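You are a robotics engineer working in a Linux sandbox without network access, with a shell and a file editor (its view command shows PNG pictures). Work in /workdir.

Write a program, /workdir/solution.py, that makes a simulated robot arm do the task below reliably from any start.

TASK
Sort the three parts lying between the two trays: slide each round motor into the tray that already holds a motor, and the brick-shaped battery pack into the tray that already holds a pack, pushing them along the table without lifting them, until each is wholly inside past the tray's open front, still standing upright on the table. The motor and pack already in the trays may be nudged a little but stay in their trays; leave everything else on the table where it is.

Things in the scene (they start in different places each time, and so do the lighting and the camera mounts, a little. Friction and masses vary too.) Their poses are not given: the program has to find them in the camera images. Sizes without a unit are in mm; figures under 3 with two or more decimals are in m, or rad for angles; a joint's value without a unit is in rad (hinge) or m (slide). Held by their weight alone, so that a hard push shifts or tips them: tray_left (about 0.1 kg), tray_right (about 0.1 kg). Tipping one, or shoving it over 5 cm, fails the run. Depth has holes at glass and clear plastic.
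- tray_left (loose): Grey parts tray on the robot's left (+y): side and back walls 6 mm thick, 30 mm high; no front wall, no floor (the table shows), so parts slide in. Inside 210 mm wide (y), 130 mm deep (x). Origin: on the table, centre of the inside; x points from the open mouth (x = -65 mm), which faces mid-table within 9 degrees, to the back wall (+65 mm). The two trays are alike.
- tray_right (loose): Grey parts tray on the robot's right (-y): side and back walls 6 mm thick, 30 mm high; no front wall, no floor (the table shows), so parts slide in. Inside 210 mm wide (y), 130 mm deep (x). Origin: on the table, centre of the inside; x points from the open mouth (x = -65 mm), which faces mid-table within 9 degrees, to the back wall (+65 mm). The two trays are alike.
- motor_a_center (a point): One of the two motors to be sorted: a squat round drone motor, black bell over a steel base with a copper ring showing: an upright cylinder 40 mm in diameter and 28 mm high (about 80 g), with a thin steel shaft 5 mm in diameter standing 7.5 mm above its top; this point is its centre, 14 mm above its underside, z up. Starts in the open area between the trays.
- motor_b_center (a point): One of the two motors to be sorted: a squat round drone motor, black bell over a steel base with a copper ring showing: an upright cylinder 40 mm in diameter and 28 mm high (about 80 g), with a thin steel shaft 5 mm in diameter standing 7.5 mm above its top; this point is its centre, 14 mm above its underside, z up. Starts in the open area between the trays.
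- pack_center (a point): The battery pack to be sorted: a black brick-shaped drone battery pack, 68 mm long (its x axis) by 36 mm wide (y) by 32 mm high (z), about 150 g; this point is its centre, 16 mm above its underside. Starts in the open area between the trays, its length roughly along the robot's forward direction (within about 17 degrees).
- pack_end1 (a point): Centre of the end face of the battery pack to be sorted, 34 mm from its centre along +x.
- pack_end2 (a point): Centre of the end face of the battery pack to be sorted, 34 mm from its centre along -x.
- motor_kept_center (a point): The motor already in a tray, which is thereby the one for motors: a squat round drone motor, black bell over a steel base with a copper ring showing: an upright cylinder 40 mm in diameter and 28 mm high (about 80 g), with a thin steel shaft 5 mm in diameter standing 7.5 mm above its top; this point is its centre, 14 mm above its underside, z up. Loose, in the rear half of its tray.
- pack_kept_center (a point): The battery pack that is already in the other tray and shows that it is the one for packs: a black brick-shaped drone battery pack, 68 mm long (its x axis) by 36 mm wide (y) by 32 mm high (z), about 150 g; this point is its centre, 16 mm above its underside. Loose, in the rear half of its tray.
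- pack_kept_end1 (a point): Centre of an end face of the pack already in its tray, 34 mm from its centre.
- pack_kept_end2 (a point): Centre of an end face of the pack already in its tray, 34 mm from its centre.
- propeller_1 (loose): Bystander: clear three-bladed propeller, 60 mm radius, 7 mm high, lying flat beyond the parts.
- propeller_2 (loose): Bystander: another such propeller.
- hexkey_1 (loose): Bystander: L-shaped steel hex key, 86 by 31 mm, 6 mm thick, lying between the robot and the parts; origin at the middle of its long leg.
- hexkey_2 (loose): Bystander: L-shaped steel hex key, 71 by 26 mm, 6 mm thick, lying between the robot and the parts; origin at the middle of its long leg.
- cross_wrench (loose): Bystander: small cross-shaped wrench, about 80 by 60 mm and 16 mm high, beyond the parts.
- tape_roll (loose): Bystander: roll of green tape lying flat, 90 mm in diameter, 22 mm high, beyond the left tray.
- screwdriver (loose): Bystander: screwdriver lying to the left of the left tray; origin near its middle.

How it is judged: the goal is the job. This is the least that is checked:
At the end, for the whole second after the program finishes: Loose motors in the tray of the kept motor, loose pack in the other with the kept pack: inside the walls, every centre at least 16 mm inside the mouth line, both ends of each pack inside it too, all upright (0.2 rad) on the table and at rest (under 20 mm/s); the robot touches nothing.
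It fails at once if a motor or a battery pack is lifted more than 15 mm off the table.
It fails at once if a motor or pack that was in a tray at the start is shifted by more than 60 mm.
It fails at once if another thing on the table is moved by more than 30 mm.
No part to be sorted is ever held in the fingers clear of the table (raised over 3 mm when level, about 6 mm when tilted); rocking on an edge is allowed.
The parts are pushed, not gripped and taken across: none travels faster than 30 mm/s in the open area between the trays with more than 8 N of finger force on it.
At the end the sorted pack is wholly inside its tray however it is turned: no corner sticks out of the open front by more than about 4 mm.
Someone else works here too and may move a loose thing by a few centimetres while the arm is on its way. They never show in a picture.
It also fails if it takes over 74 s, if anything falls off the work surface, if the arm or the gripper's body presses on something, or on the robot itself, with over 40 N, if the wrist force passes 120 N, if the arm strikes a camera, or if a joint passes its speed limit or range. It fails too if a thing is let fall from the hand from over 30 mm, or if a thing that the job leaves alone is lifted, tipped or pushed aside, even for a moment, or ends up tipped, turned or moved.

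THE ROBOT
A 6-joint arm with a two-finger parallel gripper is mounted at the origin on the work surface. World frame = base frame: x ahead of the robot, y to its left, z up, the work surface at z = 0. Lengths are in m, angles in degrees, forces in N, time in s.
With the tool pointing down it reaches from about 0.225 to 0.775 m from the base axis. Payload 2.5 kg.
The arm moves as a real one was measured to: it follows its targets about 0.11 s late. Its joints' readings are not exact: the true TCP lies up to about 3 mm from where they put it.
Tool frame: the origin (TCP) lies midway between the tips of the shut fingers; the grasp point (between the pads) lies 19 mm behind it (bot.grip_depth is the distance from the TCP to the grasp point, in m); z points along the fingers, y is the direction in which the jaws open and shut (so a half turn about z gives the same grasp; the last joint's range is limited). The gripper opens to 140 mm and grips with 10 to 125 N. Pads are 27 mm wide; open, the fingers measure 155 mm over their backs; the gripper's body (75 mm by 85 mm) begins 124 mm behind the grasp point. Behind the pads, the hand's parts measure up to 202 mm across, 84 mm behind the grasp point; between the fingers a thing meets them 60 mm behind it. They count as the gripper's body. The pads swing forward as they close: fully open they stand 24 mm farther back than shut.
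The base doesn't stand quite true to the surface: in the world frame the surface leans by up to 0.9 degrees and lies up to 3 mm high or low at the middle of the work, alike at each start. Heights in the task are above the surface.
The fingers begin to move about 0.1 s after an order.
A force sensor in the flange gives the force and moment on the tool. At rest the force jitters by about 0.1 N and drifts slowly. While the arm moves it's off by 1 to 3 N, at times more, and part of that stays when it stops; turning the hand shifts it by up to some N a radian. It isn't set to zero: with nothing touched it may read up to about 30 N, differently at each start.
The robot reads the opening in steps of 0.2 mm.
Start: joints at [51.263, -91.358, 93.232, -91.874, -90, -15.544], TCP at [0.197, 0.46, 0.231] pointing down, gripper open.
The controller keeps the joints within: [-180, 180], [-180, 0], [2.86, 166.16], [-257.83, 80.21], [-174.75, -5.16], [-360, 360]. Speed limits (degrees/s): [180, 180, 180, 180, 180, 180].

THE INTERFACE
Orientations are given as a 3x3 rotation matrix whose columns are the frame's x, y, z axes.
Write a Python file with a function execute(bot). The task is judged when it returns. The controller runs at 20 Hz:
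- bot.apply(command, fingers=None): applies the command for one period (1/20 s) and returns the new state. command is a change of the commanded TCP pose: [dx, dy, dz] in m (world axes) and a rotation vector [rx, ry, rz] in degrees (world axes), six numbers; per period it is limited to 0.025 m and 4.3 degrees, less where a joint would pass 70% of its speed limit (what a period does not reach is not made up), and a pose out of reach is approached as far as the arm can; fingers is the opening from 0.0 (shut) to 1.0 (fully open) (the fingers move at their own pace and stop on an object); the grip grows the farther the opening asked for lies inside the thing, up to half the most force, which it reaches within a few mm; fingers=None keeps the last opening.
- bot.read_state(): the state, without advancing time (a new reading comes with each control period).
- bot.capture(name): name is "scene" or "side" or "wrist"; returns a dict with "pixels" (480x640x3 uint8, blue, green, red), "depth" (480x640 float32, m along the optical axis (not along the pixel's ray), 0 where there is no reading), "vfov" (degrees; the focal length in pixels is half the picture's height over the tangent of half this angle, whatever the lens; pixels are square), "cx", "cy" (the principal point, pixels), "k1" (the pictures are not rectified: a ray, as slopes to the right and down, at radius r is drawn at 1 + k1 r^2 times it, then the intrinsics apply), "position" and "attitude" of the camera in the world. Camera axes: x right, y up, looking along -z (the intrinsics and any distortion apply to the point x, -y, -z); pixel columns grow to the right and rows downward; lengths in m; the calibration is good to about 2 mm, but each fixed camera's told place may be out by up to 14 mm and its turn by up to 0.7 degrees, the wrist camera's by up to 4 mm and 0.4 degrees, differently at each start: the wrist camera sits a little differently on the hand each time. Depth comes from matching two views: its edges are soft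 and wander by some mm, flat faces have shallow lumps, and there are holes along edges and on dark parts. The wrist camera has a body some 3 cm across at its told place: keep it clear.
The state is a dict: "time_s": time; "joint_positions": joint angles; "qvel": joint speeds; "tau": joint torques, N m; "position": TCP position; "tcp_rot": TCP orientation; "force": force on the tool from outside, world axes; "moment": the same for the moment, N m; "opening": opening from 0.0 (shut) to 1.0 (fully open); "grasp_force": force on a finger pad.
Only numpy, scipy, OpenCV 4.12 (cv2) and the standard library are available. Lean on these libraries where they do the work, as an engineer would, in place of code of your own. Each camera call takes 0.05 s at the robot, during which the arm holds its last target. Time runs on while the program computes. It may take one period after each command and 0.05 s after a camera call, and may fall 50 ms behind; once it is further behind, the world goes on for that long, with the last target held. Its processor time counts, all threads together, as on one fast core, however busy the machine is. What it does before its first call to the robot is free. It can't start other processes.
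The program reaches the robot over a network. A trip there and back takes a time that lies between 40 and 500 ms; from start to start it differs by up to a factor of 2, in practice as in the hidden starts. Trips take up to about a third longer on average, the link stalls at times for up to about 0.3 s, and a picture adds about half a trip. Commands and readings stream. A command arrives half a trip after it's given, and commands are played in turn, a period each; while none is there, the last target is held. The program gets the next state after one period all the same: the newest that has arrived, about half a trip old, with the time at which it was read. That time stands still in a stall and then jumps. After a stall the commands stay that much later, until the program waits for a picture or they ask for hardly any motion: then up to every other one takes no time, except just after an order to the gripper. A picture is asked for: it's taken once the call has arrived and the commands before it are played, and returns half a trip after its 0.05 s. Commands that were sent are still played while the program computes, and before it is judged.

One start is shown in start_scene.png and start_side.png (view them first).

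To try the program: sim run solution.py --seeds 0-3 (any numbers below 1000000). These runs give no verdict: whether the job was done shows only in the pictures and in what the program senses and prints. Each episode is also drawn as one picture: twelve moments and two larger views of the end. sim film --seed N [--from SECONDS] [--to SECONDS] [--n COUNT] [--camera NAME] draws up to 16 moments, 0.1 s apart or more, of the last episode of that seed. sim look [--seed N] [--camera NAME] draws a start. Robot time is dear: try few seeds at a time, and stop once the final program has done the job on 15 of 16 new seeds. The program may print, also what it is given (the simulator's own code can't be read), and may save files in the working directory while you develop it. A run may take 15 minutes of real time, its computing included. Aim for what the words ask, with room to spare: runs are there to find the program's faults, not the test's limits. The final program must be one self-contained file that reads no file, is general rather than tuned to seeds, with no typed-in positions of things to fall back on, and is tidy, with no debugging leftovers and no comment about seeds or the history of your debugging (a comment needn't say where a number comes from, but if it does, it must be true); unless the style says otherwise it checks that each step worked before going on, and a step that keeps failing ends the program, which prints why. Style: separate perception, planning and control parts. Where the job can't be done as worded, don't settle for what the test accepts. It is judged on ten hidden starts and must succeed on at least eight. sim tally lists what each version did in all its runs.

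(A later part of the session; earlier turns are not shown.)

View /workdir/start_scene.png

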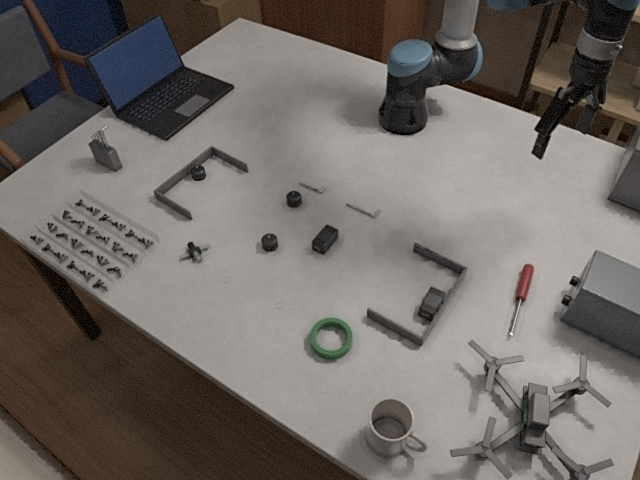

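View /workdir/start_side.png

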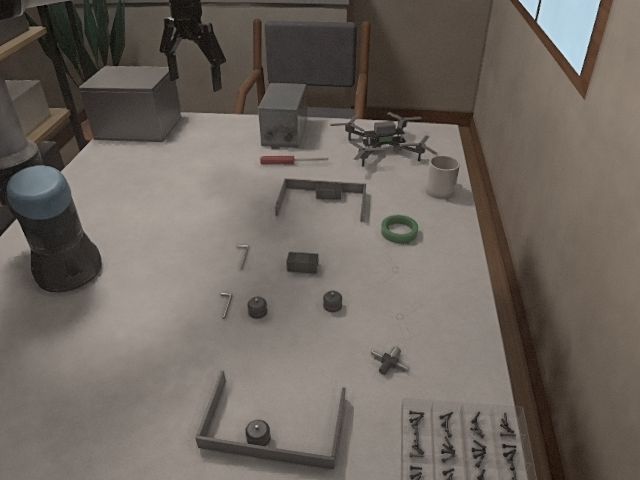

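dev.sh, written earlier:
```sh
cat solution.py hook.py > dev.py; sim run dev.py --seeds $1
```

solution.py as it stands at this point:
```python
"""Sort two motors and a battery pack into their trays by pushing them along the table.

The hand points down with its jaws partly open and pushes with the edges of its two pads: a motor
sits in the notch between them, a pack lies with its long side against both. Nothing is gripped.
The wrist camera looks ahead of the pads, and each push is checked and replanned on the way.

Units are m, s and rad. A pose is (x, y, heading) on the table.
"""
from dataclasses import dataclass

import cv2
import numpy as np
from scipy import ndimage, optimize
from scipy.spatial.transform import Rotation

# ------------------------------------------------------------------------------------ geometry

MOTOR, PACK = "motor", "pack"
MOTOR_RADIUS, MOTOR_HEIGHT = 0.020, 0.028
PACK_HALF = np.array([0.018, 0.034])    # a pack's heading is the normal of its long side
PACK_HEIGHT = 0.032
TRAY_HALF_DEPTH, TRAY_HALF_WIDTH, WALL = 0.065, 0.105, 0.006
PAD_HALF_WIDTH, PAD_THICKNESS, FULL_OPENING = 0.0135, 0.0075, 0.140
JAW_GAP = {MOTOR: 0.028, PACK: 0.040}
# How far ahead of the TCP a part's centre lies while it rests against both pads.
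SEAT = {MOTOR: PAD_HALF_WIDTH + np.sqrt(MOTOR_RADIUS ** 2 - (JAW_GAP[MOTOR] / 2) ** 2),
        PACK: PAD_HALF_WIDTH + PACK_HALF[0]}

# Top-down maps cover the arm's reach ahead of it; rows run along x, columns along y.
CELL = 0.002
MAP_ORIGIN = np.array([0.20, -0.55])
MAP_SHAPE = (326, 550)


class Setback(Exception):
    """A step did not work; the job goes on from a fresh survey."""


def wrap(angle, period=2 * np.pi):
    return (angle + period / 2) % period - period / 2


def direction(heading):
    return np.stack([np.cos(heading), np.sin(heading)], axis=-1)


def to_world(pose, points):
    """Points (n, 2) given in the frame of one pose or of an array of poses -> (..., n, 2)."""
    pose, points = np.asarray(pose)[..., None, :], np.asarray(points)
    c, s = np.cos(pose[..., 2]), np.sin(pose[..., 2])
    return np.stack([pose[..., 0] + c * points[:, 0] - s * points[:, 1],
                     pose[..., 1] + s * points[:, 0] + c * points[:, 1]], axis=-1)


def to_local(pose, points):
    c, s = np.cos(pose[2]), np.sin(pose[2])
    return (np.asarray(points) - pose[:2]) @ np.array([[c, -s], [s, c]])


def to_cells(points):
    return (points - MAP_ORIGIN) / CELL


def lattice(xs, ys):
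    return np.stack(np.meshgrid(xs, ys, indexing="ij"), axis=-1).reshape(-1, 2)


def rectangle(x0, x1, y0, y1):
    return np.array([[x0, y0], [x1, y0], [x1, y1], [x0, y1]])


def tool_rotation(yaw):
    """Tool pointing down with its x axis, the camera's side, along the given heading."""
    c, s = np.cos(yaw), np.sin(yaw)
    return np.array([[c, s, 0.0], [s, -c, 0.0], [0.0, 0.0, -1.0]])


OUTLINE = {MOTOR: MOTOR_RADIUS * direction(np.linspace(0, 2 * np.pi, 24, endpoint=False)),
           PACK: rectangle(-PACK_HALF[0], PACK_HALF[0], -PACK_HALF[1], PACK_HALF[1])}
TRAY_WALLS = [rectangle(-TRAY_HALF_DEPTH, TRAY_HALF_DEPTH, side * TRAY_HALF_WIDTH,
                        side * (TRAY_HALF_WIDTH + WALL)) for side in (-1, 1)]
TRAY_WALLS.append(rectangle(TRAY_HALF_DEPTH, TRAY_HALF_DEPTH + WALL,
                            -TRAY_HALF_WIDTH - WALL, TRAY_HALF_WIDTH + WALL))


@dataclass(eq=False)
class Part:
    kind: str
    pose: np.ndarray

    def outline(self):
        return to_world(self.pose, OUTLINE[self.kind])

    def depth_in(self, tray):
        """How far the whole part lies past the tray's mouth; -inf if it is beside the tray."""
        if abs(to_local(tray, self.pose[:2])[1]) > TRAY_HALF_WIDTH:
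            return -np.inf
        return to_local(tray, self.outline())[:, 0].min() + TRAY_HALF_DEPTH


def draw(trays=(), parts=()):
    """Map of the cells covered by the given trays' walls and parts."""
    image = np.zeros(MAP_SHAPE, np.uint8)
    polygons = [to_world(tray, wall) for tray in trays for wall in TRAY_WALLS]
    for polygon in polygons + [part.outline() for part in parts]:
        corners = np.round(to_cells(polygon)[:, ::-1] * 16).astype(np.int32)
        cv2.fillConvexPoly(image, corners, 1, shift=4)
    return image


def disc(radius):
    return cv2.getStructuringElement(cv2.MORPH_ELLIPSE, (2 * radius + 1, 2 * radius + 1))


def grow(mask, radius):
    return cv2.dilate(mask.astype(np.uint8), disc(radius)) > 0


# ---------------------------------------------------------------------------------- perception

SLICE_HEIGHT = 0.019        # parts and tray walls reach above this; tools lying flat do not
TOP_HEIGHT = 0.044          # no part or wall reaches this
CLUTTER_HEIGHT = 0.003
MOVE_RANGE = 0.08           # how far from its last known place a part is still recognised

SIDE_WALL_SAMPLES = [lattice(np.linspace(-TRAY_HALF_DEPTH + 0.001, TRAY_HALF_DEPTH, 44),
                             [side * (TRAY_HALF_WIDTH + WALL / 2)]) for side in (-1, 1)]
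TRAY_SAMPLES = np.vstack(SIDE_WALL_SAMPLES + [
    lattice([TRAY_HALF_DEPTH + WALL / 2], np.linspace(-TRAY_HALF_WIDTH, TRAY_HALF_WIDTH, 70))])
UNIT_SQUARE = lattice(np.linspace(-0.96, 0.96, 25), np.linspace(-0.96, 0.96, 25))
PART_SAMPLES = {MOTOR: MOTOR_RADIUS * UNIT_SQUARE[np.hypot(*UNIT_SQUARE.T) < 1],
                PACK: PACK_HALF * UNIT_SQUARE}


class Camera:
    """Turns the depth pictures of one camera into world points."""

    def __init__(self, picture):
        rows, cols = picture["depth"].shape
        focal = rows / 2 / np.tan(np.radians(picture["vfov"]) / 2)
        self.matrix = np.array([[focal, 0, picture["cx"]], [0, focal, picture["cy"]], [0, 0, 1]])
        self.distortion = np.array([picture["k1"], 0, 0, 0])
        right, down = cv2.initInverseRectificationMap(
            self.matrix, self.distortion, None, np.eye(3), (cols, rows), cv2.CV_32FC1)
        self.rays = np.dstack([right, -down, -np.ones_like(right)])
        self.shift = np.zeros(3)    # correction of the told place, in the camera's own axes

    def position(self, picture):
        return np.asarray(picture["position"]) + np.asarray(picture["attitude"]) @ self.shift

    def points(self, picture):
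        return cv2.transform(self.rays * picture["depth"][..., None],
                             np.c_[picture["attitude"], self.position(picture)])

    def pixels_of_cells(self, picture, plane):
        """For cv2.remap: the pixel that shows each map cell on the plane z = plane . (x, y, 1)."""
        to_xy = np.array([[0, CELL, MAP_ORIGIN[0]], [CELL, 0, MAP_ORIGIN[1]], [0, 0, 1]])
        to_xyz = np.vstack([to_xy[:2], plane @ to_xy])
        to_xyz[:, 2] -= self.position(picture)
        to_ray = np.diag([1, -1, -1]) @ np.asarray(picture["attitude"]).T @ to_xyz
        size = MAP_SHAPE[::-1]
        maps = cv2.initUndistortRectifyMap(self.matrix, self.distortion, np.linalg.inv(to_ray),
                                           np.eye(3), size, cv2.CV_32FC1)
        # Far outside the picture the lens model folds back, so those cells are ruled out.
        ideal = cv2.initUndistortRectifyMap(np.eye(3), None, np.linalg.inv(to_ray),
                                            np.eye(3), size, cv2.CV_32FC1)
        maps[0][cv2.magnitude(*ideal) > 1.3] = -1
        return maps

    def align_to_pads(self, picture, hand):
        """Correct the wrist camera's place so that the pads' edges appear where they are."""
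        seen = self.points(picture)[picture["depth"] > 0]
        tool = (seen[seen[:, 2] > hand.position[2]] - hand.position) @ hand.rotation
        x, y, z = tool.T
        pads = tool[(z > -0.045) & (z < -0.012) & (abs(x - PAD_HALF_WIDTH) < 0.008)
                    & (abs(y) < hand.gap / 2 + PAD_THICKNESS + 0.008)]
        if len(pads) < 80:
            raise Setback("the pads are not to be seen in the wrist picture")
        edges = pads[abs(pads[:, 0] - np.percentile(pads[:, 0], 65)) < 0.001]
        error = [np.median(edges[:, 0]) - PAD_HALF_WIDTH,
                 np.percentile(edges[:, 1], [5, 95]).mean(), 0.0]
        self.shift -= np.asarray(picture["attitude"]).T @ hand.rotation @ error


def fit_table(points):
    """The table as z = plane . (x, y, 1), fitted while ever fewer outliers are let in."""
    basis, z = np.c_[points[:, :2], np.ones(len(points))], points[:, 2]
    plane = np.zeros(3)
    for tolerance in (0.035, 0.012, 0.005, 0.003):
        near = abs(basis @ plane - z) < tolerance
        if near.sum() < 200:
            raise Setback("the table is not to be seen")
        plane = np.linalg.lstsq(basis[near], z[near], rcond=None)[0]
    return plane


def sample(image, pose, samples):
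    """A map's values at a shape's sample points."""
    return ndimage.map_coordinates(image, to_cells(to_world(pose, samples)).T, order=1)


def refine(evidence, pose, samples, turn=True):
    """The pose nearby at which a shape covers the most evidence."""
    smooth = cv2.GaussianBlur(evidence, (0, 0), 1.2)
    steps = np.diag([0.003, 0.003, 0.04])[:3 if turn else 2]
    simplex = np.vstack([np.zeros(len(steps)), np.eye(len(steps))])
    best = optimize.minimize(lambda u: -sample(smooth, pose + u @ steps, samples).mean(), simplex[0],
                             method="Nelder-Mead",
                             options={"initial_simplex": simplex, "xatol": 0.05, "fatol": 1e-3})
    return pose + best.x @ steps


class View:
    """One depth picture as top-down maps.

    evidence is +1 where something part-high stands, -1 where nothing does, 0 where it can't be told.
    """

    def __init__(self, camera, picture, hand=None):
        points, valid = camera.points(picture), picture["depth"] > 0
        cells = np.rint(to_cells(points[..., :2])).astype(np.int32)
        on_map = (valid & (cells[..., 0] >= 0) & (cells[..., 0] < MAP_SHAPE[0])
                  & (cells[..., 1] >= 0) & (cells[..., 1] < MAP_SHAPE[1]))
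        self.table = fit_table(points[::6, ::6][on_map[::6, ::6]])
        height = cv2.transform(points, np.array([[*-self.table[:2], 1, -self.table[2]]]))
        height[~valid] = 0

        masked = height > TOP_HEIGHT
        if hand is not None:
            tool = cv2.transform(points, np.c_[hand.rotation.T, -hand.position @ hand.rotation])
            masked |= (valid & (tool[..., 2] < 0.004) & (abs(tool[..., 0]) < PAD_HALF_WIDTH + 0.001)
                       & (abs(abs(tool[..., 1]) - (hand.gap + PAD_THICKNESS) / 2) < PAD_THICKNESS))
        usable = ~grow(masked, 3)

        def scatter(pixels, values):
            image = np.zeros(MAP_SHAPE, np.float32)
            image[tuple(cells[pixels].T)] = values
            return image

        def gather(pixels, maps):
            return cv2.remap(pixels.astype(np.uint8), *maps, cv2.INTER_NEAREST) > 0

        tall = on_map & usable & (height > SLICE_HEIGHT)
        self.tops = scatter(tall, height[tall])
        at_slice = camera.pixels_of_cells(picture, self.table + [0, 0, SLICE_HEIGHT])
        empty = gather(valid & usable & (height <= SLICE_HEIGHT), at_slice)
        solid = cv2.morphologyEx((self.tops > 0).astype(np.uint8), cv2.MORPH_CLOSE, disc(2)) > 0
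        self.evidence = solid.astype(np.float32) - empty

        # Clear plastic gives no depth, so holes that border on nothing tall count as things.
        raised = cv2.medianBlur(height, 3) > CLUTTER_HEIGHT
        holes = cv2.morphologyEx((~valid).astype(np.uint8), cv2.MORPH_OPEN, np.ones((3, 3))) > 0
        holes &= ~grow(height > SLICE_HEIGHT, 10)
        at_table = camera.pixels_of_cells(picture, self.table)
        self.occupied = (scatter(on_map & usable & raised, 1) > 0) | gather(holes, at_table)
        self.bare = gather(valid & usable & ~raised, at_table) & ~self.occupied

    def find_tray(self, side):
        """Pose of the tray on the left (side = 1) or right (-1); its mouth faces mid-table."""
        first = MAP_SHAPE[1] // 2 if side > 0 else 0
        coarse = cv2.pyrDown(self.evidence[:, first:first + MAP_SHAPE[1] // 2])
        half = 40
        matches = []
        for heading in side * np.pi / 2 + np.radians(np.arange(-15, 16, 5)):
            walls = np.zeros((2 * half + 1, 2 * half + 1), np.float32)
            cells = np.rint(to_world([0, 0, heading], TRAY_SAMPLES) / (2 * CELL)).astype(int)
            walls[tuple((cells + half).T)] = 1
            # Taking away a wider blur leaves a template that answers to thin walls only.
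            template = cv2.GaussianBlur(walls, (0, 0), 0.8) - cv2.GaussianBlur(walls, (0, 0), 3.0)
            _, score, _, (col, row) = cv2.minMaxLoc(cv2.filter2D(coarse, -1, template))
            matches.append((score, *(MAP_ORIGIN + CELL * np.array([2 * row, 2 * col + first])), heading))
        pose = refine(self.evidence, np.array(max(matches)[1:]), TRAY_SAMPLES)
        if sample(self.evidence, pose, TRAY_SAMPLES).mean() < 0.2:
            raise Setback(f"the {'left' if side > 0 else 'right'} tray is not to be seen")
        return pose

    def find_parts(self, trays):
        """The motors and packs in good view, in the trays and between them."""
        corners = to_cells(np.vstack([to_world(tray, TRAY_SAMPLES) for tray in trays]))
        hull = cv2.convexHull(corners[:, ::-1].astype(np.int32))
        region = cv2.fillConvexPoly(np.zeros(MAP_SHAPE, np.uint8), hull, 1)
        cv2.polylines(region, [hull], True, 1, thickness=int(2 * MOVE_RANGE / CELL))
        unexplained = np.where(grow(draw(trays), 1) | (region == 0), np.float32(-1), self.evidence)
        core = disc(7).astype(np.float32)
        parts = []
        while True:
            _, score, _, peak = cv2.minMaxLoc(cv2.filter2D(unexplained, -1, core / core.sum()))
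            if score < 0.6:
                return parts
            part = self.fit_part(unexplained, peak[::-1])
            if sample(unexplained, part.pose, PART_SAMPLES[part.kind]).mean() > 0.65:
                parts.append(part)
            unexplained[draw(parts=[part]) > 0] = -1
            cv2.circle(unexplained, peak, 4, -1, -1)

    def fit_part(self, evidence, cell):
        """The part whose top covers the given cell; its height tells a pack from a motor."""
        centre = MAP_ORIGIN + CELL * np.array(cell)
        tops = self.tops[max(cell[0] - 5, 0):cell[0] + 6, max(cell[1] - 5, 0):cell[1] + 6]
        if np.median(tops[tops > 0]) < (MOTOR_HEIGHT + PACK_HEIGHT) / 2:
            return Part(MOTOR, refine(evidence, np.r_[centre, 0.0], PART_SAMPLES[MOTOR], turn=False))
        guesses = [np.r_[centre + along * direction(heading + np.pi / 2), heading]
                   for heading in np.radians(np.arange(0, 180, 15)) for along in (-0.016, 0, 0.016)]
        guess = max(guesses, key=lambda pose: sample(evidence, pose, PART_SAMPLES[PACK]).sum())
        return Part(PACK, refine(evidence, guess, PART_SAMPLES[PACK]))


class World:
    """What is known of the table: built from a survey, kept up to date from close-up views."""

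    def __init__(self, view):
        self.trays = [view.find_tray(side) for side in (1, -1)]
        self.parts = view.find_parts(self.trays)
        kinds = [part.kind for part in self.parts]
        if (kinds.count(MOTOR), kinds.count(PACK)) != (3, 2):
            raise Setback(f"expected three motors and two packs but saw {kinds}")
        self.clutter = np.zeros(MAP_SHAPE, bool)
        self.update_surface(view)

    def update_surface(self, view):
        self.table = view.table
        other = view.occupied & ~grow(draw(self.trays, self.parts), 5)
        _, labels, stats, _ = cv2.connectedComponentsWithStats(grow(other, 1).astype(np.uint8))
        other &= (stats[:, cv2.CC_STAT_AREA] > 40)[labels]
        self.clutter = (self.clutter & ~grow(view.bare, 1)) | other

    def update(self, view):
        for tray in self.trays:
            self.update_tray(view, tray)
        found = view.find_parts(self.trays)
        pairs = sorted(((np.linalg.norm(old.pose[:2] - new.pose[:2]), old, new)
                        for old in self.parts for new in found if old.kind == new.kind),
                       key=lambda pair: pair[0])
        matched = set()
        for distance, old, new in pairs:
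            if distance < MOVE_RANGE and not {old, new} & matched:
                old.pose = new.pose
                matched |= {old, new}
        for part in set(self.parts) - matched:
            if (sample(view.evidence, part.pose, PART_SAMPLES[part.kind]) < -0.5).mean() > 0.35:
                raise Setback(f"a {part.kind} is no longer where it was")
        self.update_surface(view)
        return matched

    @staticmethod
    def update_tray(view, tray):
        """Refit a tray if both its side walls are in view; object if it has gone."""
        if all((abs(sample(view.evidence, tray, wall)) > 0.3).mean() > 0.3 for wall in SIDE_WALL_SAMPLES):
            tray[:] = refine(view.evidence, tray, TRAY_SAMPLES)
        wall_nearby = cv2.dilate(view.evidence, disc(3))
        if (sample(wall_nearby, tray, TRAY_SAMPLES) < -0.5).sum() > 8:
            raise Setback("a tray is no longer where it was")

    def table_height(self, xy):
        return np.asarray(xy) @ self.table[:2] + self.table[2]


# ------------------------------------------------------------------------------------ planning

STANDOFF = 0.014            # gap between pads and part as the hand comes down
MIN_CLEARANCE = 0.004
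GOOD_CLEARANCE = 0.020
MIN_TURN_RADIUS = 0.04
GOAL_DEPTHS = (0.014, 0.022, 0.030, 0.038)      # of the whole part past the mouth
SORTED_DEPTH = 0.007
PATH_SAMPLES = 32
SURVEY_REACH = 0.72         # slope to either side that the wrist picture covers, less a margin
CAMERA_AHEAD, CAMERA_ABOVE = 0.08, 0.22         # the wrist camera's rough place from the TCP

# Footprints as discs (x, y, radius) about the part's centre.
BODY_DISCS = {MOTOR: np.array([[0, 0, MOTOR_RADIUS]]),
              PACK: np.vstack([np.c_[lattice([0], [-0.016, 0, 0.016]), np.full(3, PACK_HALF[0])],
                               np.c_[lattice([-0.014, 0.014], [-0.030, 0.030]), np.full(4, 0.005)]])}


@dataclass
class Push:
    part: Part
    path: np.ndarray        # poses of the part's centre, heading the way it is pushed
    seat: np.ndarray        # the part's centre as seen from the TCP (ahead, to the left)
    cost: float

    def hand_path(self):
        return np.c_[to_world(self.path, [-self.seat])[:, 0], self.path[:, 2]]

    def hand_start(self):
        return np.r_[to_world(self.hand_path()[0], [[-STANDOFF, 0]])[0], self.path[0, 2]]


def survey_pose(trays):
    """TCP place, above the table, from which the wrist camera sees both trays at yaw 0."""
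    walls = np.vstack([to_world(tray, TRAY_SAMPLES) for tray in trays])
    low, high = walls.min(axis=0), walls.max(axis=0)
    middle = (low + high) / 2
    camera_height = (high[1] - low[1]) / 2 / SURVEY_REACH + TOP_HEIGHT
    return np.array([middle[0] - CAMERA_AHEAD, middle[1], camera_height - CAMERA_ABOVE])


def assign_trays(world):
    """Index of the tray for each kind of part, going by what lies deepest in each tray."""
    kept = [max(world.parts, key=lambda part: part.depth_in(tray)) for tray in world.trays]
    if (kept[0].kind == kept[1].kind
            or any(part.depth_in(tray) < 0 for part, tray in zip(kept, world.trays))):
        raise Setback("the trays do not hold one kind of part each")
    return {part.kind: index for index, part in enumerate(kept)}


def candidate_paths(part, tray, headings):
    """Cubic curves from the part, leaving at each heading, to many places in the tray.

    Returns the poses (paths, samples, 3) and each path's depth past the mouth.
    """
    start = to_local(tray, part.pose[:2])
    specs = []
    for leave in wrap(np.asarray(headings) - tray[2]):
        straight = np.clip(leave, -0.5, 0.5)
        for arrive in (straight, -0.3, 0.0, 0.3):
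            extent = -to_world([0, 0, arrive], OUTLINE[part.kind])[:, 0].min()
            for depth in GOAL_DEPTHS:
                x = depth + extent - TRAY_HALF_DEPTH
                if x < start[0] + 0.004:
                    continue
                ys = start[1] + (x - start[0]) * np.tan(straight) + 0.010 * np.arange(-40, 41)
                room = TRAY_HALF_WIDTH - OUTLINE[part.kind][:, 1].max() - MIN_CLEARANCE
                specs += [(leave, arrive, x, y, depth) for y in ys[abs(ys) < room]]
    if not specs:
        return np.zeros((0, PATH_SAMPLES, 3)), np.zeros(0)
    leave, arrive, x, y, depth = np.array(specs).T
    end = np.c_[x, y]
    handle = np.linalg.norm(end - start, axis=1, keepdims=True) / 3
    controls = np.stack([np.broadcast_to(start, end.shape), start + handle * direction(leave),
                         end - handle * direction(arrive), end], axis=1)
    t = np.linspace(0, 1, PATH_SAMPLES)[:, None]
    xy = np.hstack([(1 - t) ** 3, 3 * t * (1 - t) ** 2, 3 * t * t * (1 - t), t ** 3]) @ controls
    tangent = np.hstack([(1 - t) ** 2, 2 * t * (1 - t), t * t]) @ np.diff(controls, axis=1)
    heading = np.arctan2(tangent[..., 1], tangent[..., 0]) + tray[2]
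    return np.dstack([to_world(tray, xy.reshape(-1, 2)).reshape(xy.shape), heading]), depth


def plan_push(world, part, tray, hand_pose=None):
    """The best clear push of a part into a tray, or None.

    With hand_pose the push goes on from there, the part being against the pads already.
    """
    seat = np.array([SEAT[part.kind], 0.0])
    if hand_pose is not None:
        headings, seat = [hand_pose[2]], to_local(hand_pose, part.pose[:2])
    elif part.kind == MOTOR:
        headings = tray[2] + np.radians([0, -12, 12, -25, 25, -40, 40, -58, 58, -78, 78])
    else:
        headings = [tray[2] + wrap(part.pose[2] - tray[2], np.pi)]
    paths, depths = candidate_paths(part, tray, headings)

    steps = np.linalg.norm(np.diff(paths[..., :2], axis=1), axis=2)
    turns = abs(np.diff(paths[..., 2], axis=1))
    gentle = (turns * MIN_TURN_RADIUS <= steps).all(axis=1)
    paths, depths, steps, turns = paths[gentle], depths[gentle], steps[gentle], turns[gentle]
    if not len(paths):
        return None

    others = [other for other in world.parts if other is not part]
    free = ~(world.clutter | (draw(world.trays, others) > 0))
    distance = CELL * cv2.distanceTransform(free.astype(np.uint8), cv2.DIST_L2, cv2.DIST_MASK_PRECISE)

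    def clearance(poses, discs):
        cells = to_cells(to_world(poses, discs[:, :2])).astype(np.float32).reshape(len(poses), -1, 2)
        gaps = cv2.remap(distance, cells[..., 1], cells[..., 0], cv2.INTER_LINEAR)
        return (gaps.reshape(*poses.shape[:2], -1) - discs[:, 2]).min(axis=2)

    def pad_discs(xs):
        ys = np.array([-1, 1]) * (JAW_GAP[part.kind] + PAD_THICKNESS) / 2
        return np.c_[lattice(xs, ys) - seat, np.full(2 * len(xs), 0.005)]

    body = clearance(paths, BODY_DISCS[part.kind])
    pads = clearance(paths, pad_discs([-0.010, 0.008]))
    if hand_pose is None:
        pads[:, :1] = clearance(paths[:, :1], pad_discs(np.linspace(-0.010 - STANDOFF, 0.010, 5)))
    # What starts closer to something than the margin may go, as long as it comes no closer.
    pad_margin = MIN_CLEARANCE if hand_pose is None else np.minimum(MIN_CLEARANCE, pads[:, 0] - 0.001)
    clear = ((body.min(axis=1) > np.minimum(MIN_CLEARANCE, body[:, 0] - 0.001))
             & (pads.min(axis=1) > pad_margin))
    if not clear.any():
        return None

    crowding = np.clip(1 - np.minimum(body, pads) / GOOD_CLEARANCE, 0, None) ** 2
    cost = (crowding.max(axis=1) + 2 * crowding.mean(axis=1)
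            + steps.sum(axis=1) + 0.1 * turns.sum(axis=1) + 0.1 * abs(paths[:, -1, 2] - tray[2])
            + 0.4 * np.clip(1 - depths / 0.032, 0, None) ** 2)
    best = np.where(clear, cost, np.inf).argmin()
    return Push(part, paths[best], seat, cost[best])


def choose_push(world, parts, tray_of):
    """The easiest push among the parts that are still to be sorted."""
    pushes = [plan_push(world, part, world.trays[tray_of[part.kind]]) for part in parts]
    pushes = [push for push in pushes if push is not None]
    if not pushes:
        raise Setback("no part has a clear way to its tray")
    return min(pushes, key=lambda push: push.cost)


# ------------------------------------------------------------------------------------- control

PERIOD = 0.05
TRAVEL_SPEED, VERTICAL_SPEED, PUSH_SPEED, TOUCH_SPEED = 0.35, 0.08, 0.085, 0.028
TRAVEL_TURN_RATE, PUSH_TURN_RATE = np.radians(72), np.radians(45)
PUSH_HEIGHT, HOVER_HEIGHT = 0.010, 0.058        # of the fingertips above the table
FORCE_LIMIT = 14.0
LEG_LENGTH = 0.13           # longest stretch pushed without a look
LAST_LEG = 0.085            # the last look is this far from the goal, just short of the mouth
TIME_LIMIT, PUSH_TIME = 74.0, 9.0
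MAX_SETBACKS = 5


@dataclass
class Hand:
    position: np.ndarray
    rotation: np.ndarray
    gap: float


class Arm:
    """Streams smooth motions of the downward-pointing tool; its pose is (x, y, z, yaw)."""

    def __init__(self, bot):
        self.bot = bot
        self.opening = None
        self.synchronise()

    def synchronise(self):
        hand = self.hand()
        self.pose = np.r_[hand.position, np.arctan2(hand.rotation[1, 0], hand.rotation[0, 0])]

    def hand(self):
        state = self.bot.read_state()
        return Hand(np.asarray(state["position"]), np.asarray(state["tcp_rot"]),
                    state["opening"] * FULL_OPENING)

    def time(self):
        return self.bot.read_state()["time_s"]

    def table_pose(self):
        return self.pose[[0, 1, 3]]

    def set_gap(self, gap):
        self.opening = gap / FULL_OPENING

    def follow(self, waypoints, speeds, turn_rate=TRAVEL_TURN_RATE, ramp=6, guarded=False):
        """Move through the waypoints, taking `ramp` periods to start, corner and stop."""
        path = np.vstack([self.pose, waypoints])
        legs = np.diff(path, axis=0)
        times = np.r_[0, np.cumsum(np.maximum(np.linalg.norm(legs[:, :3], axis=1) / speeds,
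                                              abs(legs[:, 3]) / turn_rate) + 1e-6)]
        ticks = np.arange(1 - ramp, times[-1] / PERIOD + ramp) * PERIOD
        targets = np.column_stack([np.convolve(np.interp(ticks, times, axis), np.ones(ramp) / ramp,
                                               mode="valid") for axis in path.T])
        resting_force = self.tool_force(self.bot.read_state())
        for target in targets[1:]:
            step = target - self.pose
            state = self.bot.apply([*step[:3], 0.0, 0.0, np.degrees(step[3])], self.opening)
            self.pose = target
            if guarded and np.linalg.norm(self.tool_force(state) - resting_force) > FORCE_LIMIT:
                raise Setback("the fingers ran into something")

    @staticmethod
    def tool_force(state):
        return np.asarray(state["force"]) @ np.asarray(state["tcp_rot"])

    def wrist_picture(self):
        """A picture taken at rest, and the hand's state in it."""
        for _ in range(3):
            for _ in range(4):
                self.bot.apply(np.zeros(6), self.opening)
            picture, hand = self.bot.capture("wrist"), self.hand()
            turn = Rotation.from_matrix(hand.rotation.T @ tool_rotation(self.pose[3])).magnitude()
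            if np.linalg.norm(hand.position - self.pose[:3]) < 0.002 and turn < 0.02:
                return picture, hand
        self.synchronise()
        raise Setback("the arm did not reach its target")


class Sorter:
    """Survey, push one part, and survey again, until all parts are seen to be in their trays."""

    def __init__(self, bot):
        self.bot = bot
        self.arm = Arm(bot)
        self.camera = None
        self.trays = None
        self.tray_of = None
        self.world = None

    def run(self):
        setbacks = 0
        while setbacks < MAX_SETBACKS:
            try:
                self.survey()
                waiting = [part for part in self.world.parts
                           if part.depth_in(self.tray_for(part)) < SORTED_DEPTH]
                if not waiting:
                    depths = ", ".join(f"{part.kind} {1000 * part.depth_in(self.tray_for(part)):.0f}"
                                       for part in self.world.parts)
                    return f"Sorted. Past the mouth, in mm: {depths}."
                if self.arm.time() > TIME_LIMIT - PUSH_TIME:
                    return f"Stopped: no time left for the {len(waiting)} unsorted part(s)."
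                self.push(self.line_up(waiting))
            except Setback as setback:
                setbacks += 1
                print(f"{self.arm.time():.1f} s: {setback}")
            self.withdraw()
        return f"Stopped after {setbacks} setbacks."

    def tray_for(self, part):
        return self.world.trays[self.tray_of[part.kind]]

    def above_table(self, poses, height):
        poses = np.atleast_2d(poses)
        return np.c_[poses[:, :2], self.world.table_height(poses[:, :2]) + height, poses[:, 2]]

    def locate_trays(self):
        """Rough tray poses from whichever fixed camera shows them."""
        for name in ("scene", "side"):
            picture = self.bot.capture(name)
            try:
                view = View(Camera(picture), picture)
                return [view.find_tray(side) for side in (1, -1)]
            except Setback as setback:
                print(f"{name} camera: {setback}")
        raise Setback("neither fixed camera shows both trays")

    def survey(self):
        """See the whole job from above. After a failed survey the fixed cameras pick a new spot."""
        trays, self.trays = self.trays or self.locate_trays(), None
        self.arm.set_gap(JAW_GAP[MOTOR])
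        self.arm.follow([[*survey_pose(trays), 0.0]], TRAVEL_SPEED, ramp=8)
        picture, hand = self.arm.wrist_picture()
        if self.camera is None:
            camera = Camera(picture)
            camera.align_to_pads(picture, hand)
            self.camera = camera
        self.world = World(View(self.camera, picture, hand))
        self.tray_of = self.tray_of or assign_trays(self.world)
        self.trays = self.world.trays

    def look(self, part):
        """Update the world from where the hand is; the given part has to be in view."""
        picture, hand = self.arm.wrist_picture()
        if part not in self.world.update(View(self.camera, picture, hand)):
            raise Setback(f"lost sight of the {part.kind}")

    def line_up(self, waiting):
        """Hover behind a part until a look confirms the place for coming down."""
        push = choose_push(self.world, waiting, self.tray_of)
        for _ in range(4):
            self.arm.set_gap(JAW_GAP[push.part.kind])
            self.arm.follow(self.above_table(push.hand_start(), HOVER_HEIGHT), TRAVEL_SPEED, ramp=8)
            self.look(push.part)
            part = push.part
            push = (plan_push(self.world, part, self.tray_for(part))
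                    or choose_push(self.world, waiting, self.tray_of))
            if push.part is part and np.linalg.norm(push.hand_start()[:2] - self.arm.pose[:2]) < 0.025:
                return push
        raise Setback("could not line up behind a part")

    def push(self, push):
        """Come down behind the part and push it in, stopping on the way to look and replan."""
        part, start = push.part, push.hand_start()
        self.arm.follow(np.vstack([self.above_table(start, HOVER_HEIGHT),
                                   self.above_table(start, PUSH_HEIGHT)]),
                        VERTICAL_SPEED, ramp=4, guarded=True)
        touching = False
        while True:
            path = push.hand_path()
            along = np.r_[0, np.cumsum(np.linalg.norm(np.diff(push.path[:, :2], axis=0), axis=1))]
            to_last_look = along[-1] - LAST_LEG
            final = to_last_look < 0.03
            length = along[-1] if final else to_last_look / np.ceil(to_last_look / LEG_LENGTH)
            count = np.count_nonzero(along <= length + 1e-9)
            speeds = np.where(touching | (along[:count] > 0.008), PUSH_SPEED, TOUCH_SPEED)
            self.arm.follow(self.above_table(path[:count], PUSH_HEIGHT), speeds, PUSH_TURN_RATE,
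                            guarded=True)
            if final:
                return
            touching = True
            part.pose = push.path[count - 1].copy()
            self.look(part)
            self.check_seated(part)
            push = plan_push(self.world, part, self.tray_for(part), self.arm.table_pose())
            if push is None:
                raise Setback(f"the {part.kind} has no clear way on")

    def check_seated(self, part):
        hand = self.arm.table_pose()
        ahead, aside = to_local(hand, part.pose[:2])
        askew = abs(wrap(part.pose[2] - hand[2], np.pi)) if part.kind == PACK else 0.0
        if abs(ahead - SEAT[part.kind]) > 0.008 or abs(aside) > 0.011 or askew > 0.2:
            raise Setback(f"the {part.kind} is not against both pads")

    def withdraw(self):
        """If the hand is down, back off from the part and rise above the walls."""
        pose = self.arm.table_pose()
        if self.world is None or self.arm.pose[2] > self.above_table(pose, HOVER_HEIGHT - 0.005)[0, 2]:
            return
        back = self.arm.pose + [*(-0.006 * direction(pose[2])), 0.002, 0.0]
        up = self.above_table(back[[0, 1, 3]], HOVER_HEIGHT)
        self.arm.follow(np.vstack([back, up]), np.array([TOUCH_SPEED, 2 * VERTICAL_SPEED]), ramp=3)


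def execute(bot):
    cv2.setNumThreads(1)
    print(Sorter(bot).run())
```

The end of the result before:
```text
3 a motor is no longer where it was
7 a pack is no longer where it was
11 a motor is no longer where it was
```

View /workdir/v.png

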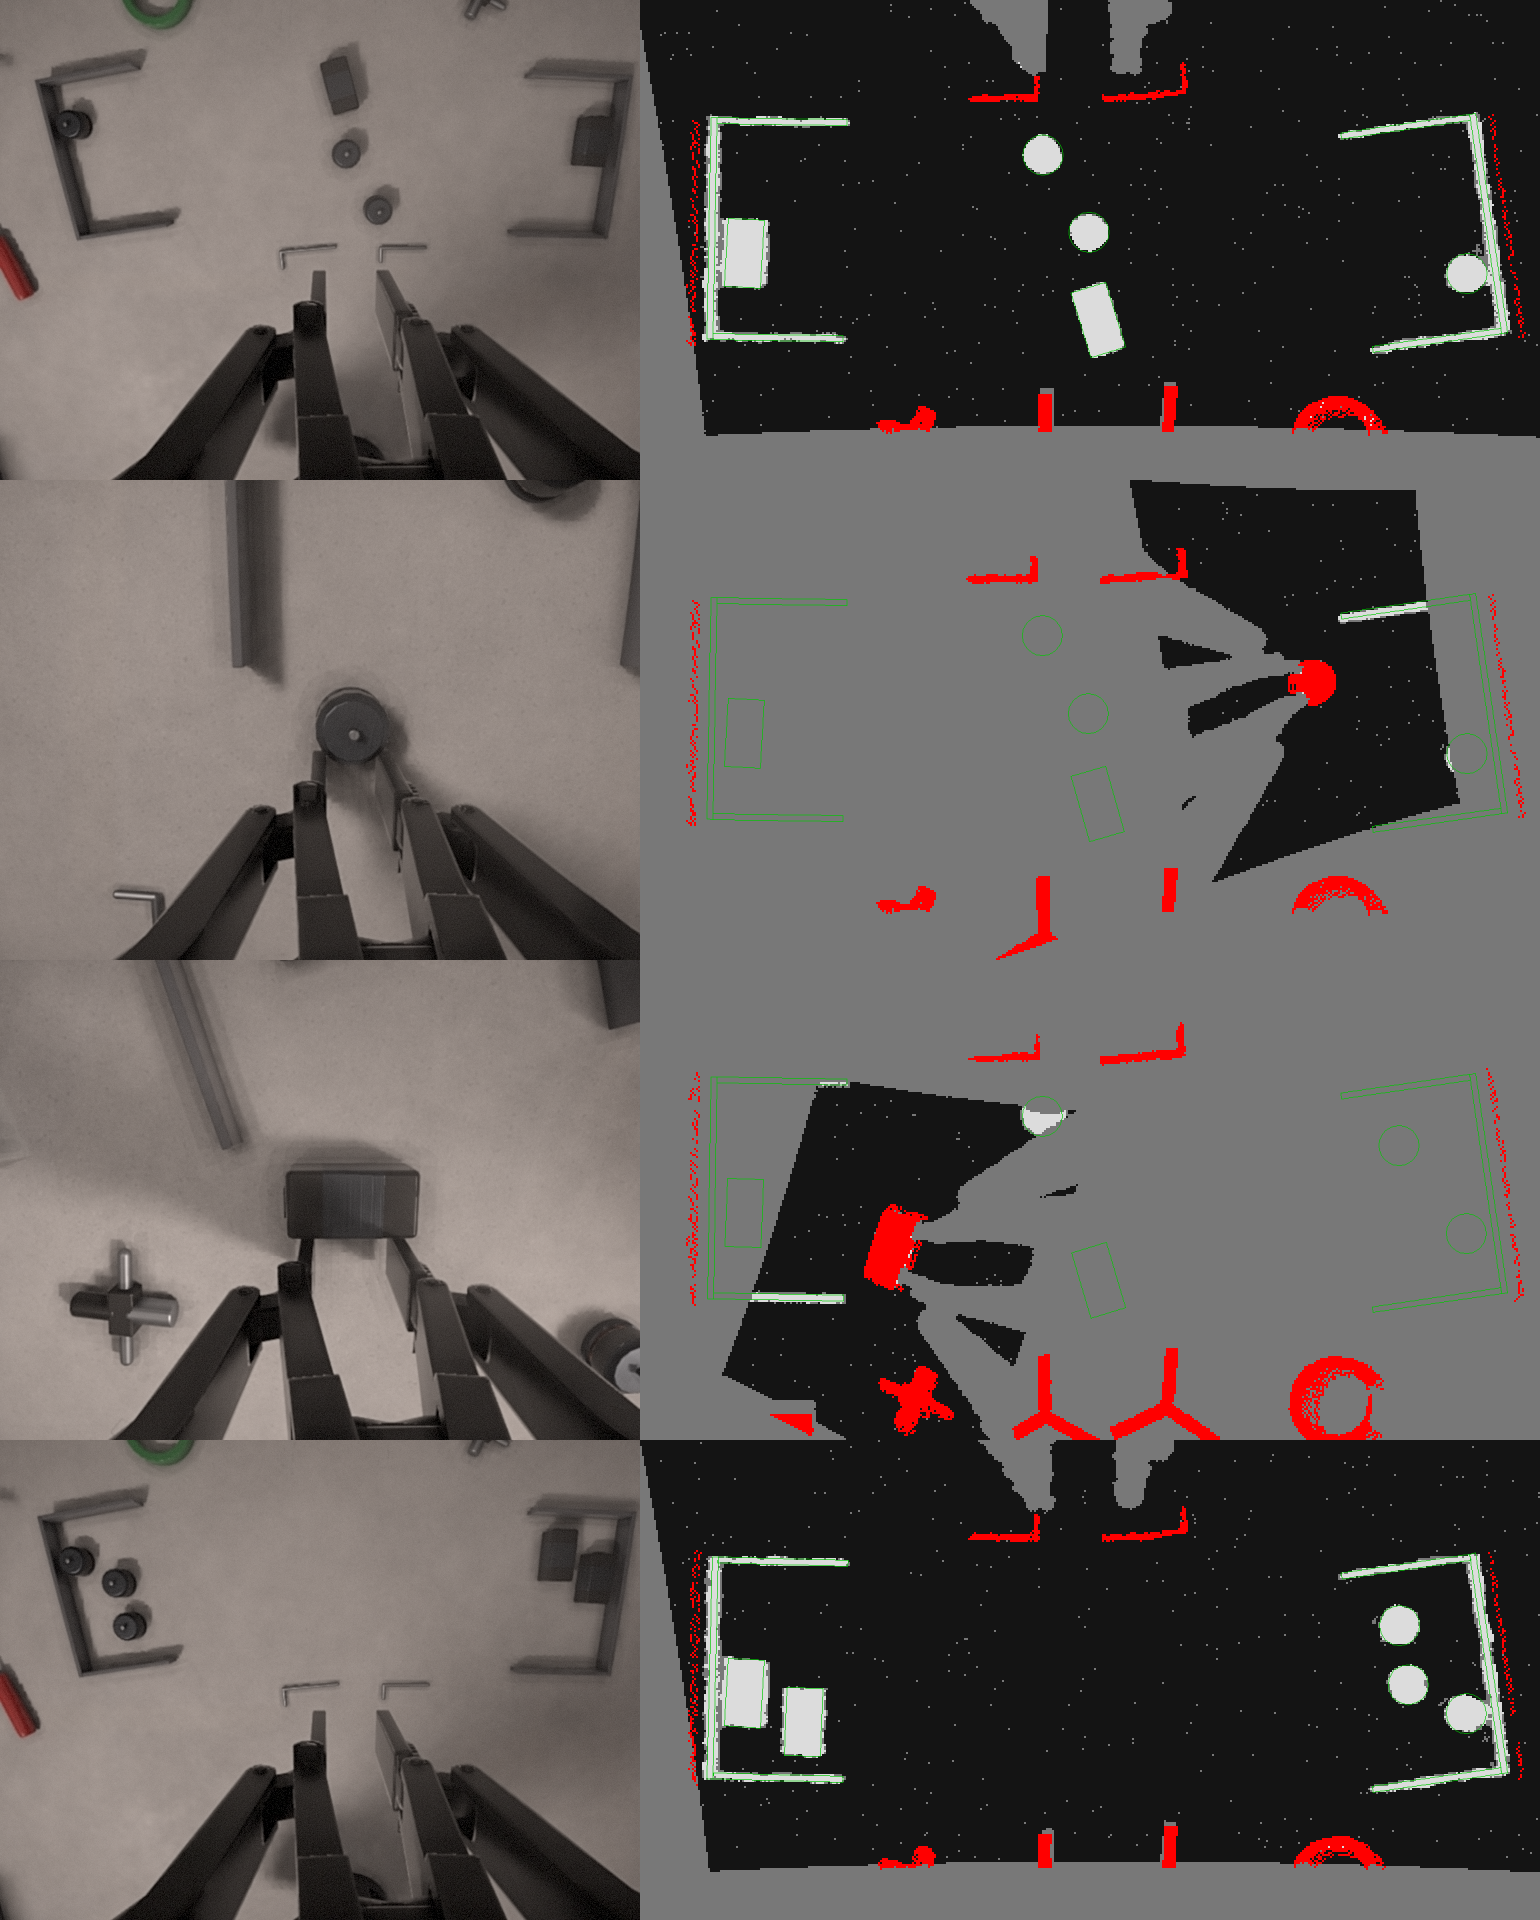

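```bash
cd /workdir; python3 - <<'E'
s=open('solution.py').read()
s=s.replace("        core = disc(7).astype(np.float32)\n","")
s=s.replace("cv2.filter2D(unexplained, -1, core / core.sum())","cv2.blur(unexplained, (13, 13))")
old=s[s.index("        # Clear plastic gives"):s.index("        at_table = ")]
s=s.replace(old,'''        # Clear plastic gives no depth, so holes count as things. Beside tall things, holes and
        # low readings come from soft edges and do not count.
        raised = cv2.medianBlur(height, 3) > CLUTTER_HEIGHT
        holes = cv2.morphologyEx((~valid).astype(np.uint8), cv2.MORPH_OPEN, np.ones((3, 3))) > 0
        holes &= ~grow(height > SLICE_HEIGHT, 10)
        low = on_map & usable & raised & ~grow(height > SLICE_HEIGHT, 5)
''')
s=s.replace("(scatter(on_map & usable & raised, 1) > 0)","(scatter(tall | low, 1) > 0)")
open('solution.py','w').write(s)
E
sh dev.sh 2-5
```

```text
seed 2: ran (39.01 s, 1.53 s of it while the program computed)
  peaks (forces smoothed over 0.04 s; joint_speed as a share of its limit): {'wrist_N': 1.31, 'joint_speed': 0.45}; upsets: ['motor_a was moved 19 mm at 4.1 s']
  printed:
      2.9 survey p[458.9 -19.5  83.8] p[511.7 337.1  85.6] m[535.9  62.    0. ] m[ 551.1 -332.     0. ] m[623.7  -6.    0. ] T [522.6 295.5  83.4] [ 541.9 -296.8  -96.7] shift [0.6 1.7 0.4]
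      5.1 look motor rel [40.3 -0.7] 0.0 hand [628.6  35.5 -96.7] T [ 541.9 -296.8  -96.7]
      5.1 line_up motor [623.2  -4.5 -96.7] -> [ 589.7 -287.4  -96.7] cost 0.29
      8.1 look motor rel [27.6 -0.3] 0.0 hand [615.7 -68.2 -96.7] T [ 541.9 -296.8  -96.7]
     10.0 look motor rel [27.3 -0.5] 0.0 hand [ 603.2 -173.3  -96.7] T [ 541.9 -296.8  -96.7]
     14.1 survey p[459.5 -19.3  84.5] p[512.2 337.4  84.9] m[ 550.4 -331.9    0. ] m[551.9  53.2   0. ] m[ 590.  -288.7    0. ] T [522.3 296.   83.3] [ 542.  -297.5  -97.3] shift [0.6 1.7 0.4]
     16.1 look pack rel [46.6 -0.3] -0.7 hand [455.1 -64.6  84.5] T [522.3 296.   83.3]
     16.1 line_up pack [459.8 -18.2  83.8] -> [492.4 282.4  83.3] cost 0.31
     19.4 look pack rel [30.9 -0.4] -0.4 hand [467.9  57.1  84. ] T [522.3 296.   83.3]
     21.3 look pack rel [30.8 -0.4] 0.1 hand [478.8 163.9  84.2] T [523.2 296.6  83.3]
     25.3 survey p[487.9 283.5  81.4] p[512.2 337.   84.2] m[ 550.8 -332.4    0. ] m[552.   52.8   0. ] m[ 590.  -288.6    0. ] T [522.5 296.   83.3] [ 541.9 -297.6  -97.5] shift [0.6 1.7 0.4]
     27.4 look motor rel [40.5  0.7] 0.0 hand [557.5  94.2 -97.5] T [ 541.9 -297.6  -97.5]
     27.5 line_up motor [552.9  54.  -97.5] -> [ 509.3 -278.2  -97.5] cost 0.34
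     30.7 look motor rel [27.5 -0.4] 0.0 hand [541.  -36.3 -97.5] T [ 541.9 -297.6  -97.5]
     32.1 look motor rel [27.6 -0.5] 0.0 hand [532.8 -98.6 -97.5] T [ 541.9 -297.6  -97.5]
     33.5 look motor rel [27.4 -0.5] 0.0 hand [ 524.5 -162.4  -97.5] T [ 541.6 -294.   -97.7]
     37.7 survey p[487.5 284.   82.4] p[511.8 337.4  83.6] m[ 510.4 -275.9    0. ] m[ 550.4 -331.7    0. ] m[ 590.1 -288.8    0. ] T [522.4 296.1  83.4] [ 541.9 -297.4  -97.2] shift [0.6 1.7 0.4]
    Sorted. Past the mouth, in mm: pack 30, pack 87, motor 28, motor 78, motor 31.
    rec 33733
seed 3: ran (42.18 s, 1.45 s of it while the program computed)
  peaks (forces smoothed over 0.04 s; joint_speed as a share of its limit): {'wrist_N': 2.5, 'joint_speed': 0.47}; upsets: ['motor_a was moved 25 mm at 3.5 s']
  printed:
      2.9 survey m[457.3  32.    0. ] m[ 521.9 -343.9    0. ] p[550.4 339.3  92.6] m[542.8 -31.5   0. ] p[617.5  -2.7 104.3] T [512.1 296.4  92. ] [ 517.3 -311.1  -95.6] shift [ 1.4 -1.1 -0.2]
    4.8 s: a motor is no longer where it was
      6.8 survey m[444.   53.7   0. ] m[ 521.6 -344.4    0. ] p[550.5 339.1  92.1] m[542.4 -31.3   0. ] p[617.9  -2.6 103.6] T [512.  296.1  91.9] [ 517.2 -311.2  -95.7] shift [ 1.4 -1.1 -0.2]
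      8.8 look motor rel [43.   1.4] 0.0 hand [537.8  10.3 -83.7] T [ 517.2 -311.2  -95.7]
      8.8 line_up motor [544.  -32.3 -83.7] -> [ 573.9 -301.7  -83.7] cost 0.30
     11.8 look motor rel [27.4 -0.3] 0.0 hand [550.5 -91.6 -83.7] T [ 517.2 -311.2  -95.7]
     13.5 look motor rel [27.6 -0.5] 0.0 hand [ 561.  -185.9  -83.7] T [ 517.2 -311.2  -95.7]
     17.6 survey m[444.   53.6   0. ] m[ 521.2 -344.3    0. ] p[550.1 339.   92.9] m[ 565.7 -299.7    0. ] p[618.3  -2.7 104.2] T [512.  296.1  91.9] [ 517.5 -311.3  -95.7] shift [ 1.4 -1.1 -0.2]
     19.8 look pack rel [43.5  0.3] -0.0 hand [629.4 -46.8 104.2] T [512.  296.1  91.9]
     19.8 line_up pack [618.4  -4.7 104.2] -> [556.4 280.6  91.9] cost 0.32
     22.9 look pack rel [30.7 -0. ] -0.3 hand [601.9  56.2 105.7] T [512.  296.1  91.9]
     24.8 look pack rel [30.6 -0.2] -0.2 hand [574.  161.6 100. ] T [515.6 293.6  90.7]
     28.8 survey m[444.4  53.8   0. ] m[ 521.6 -344.8    0. ] p[550.5 339.2  93.1] p[560.7 280.6  89.8] m[ 564.6 -299.6    0. ] T [512.1 296.1  92. ] [ 517.2 -311.2  -95.7] shift [ 1.4 -1.1 -0.2]
     30.7 look motor rel [42.9  1.5] 0.0 hand [439.8  95.3 -83.7] T [ 517.2 -311.2  -95.7]
     30.8 line_up motor [446.   52.8 -83.7] -> [ 464.4 -290.9  -95.7] cost 0.37
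     34.1 look motor rel [27.6 -0.5] 0.0 hand [456.9 -41.4 -84.2] T [ 517.2 -311.2  -95.7]
     35.5 look motor rel [27.5 -0.8] 0.0 hand [ 463.3 -105.6  -86.7] T [ 517.2 -311.2  -95.7]
     36.9 look motor rel [27.5 -0.4] 0.0 hand [ 467.2 -176.8  -89.4] T [ 516.2 -309.1  -96.1]
     40.9 survey m[ 468.8 -289.2    0. ] m[ 521.6 -344.4    0. ] p[550.5 339.4  92.8] p[560.1 280.7  90. ] m[ 565.2 -299.5    0. ] T [511.9 296.5  92. ] [ 517.4 -311.3  -95.7] shift [ 1.4 -1.1 -0.2]
    Sorted. Past the mouth, in mm: motor 28, motor 78, pack 88, pack 28, motor 29.
    rec 51953
seed 4: ran (38.1 s, 1.23 s of it while the program computed)
  peaks (forces smoothed over 0.04 s; joint_speed as a share of its limit): {'wrist_N': 2.77, 'joint_speed': 0.45}
  printed:
      2.8 survey m[462.6 -52.    0. ] m[541.4  26.8   0. ] p[ 564.2 -352.2   80.9] m[554.4 350.8   0. ] p[615.5   1.5  90.7] T [553.8 309.3  83.3] [ 543.5 -314.1  -95.1] shift [ 1.5 -2.1 -0.5]
      4.8 look motor rel [41.3 -2.2] 0.0 hand [536.5 -14.7  83.3] T [553.8 309.3  83.3]
      4.9 line_up motor [543.6  26.1  83.3] -> [575.  291.7  83.3] cost 0.28
      7.8 look motor rel [27.3 -0.3] 0.0 hand [550.5  84.2  83.3] T [553.8 309.3  83.3]
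      9.6 look motor rel [26.9 -0.5] 0.0 hand [561.5 177.3  83.3] T [553.8 309.3  83.3]
     13.5 survey m[462.5 -52.    0. ] p[ 564.  -352.4   81. ] m[553.6 350.4   0. ] m[571.1 292.7   0. ] p[615.4   1.6  90.1] T [553.8 309.   83.6] [ 544.1 -314.4  -95. ] shift [ 1.5 -2.1 -0.5]
     15.4 look pack rel [45.8  0.6] 0.0 hand [615.3  47.1 -89.9] T [ 544.1 -314.4  -95. ]
     15.4 line_up pack [616.    1.3 -89.9] -> [ 586.8 -293.   -95. ] cost 0.35
     18.6 look pack rel [30.7 -0.4] -0.4 hand [613.1 -72.  -96.1] T [ 544.1 -314.4  -95. ]
     20.4 look pack rel [30.7 -0.5] 0.1 hand [ 601.8 -177.   -96.1] T [ 544.1 -314.4  -95. ]
     24.5 survey m[462.8 -52.    0. ] p[ 564.7 -352.    79.4] m[553.9 351.6   0. ] m[570.8 293.6   0. ] p[ 591.9 -295.1   84.9] T [553.6 309.5  83.4] [ 543.8 -314.3  -95.2] shift [ 1.5 -2.1 -0.5]
     26.4 look motor rel [41.3 -0.4] 0.0 hand [458.  -93.5  83.4] T [553.6 309.5  83.4]
     26.5 line_up motor [463.1 -52.5  83.4] -> [503.6 300.2  83.4] cost 0.36
     29.4 look motor rel [27.1 -0.4] 0.0 hand [469.1  -0.4  83.4] T [553.6 309.5  83.4]
     31.0 look motor rel [26.8 -0.3] 0.0 hand [479.3  87.9  83.4] T [553.6 309.5  83.4]
     32.7 look motor rel [26.9 -0.5] 0.0 hand [490.3 183.7  83.4] T [553.6 309.5  83.4]
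     36.8 survey m[498.9 300.4   0. ] p[ 564.1 -352.4   81.9] m[553.9 350.4   0. ] m[570.9 292.4   0. ] p[ 592.5 -295.7   84.9] T [553.6 309.1  83.2] [ 543.8 -314.1  -95. ] shift [ 1.5 -2.1 -0.5]
    Sorted. Past the mouth, in mm: motor 30, pack 82, motor 86, motor 31, pack 24.
    rec 18952
seed 5: ran (38.76 s, 1.33 s of it while the program computed)
  peaks (forces smoothed over 0.04 s; joint_speed as a share of its limit): {'wrist_N': 2.35, 'joint_speed': 0.46}
  printed:
      2.9 survey p[455.7  27.7  96.6] p[502.  363.7  89.5] m[531.7  60.4   0. ] m[ 546.3 -350.4    0. ] m[622.  -44.8   0. ] T [549.4 321.4  86.7] [ 514.7 -313.8  -97.4] shift [ 0.4 -4.  -0.9]
      5.1 look motor rel [40.4 -0.1] 0.0 hand [627.3  -3.4 -97.4] T [ 514.7 -313.8  -97.4]
      5.1 line_up motor [622.  -43.5 -97.4] -> [ 578.8 -299.   -97.4] cost 0.31
      8.0 look motor rel [27.1 -0.6] 0.0 hand [ 613.8  -98.7 -100.3] T [ 514.7 -313.8  -97.4]
      9.7 look motor rel [27.2 -0.6] 0.0 hand [ 597.6 -188.2 -100.3] T [ 514.7 -313.8  -97.4]
     13.8 survey p[455.4  28.   96.7] p[502.  363.   89.4] m[531.5  60.6   0. ] m[ 547.1 -350.4    0. ] m[ 577.7 -298.     0. ] T [549.2 322.2  86.8] [ 514.9 -313.8  -97.6] shift [ 0.4 -4.  -0.9]
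     15.9 look pack rel [45.  -1.6] -0.2 hand [460.7 -17.1  96.7] T [549.2 322.2  86.8]
     15.9 line_up pack [457.   27.7  96.5] -> [504.5 307.6  86.8] cost 0.36
     19.1 look pack rel [30.7 -0.4] 0.2 hand [457.9  96.3  77.6] T [549.2 322.2  86.8]
     20.8 look pack rel [30.6 -0.3] 0.3 hand [481.2 189.7  75.5] T [549.2 322.2  86.8]
     24.9 survey p[499.4 308.1  87.6] p[501.9 363.   89.9] m[531.3  60.1   0. ] m[ 546.5 -351.6    0. ] m[ 578.  -298.1    0. ] T [549.2 322.1  86.6] [ 514.8 -313.9  -97.7] shift [ 0.4 -4.  -0.9]
     26.9 look motor rel [40.8  1. ] 0.0 hand [536.9 101.5 -97.7] T [ 514.8 -313.9  -97.7]
     27.0 line_up motor [532.4  60.9 -97.7] -> [ 484.1 -294.6  -97.7] cost 0.36
     29.9 look motor rel [27.4 -0.3] 0.0 hand [525.2   8.1 -97.7] T [ 514.8 -313.9  -97.7]
     31.5 look motor rel [27.5 -0.3] 0.0 hand [513.2 -80.8 -97.7] T [ 514.8 -313.9  -97.7]
     33.3 look motor rel [27.3 -0.4] 0.0 hand [ 499.3 -183.1  -97.7] T [ 514.1 -311.6  -97.4]
     37.4 survey p[498.5 308.4  86. ] p[502.  362.8  89.6] m[ 484.4 -292.5    0. ] m[ 547.2 -350.4    0. ] m[ 577.6 -298.5    0. ] T [549.5 321.6  86.5] [ 515.  -313.5  -97.7] shift [ 0.4 -4.  -0.9]
    Sorted. Past the mouth, in mm: pack 30, pack 83, motor 28, motor 77, motor 22.
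    rec 67655
seed 2 drawn, picture: /workdir/pics/film_8_2.png
seed 3 drawn, picture: /workdir/pics/film_8_3.png
seed 4 drawn, picture: /workdir/pics/film_8_4.png
seed 5 drawn, picture: /workdir/pics/film_8_5.png
4 run
```

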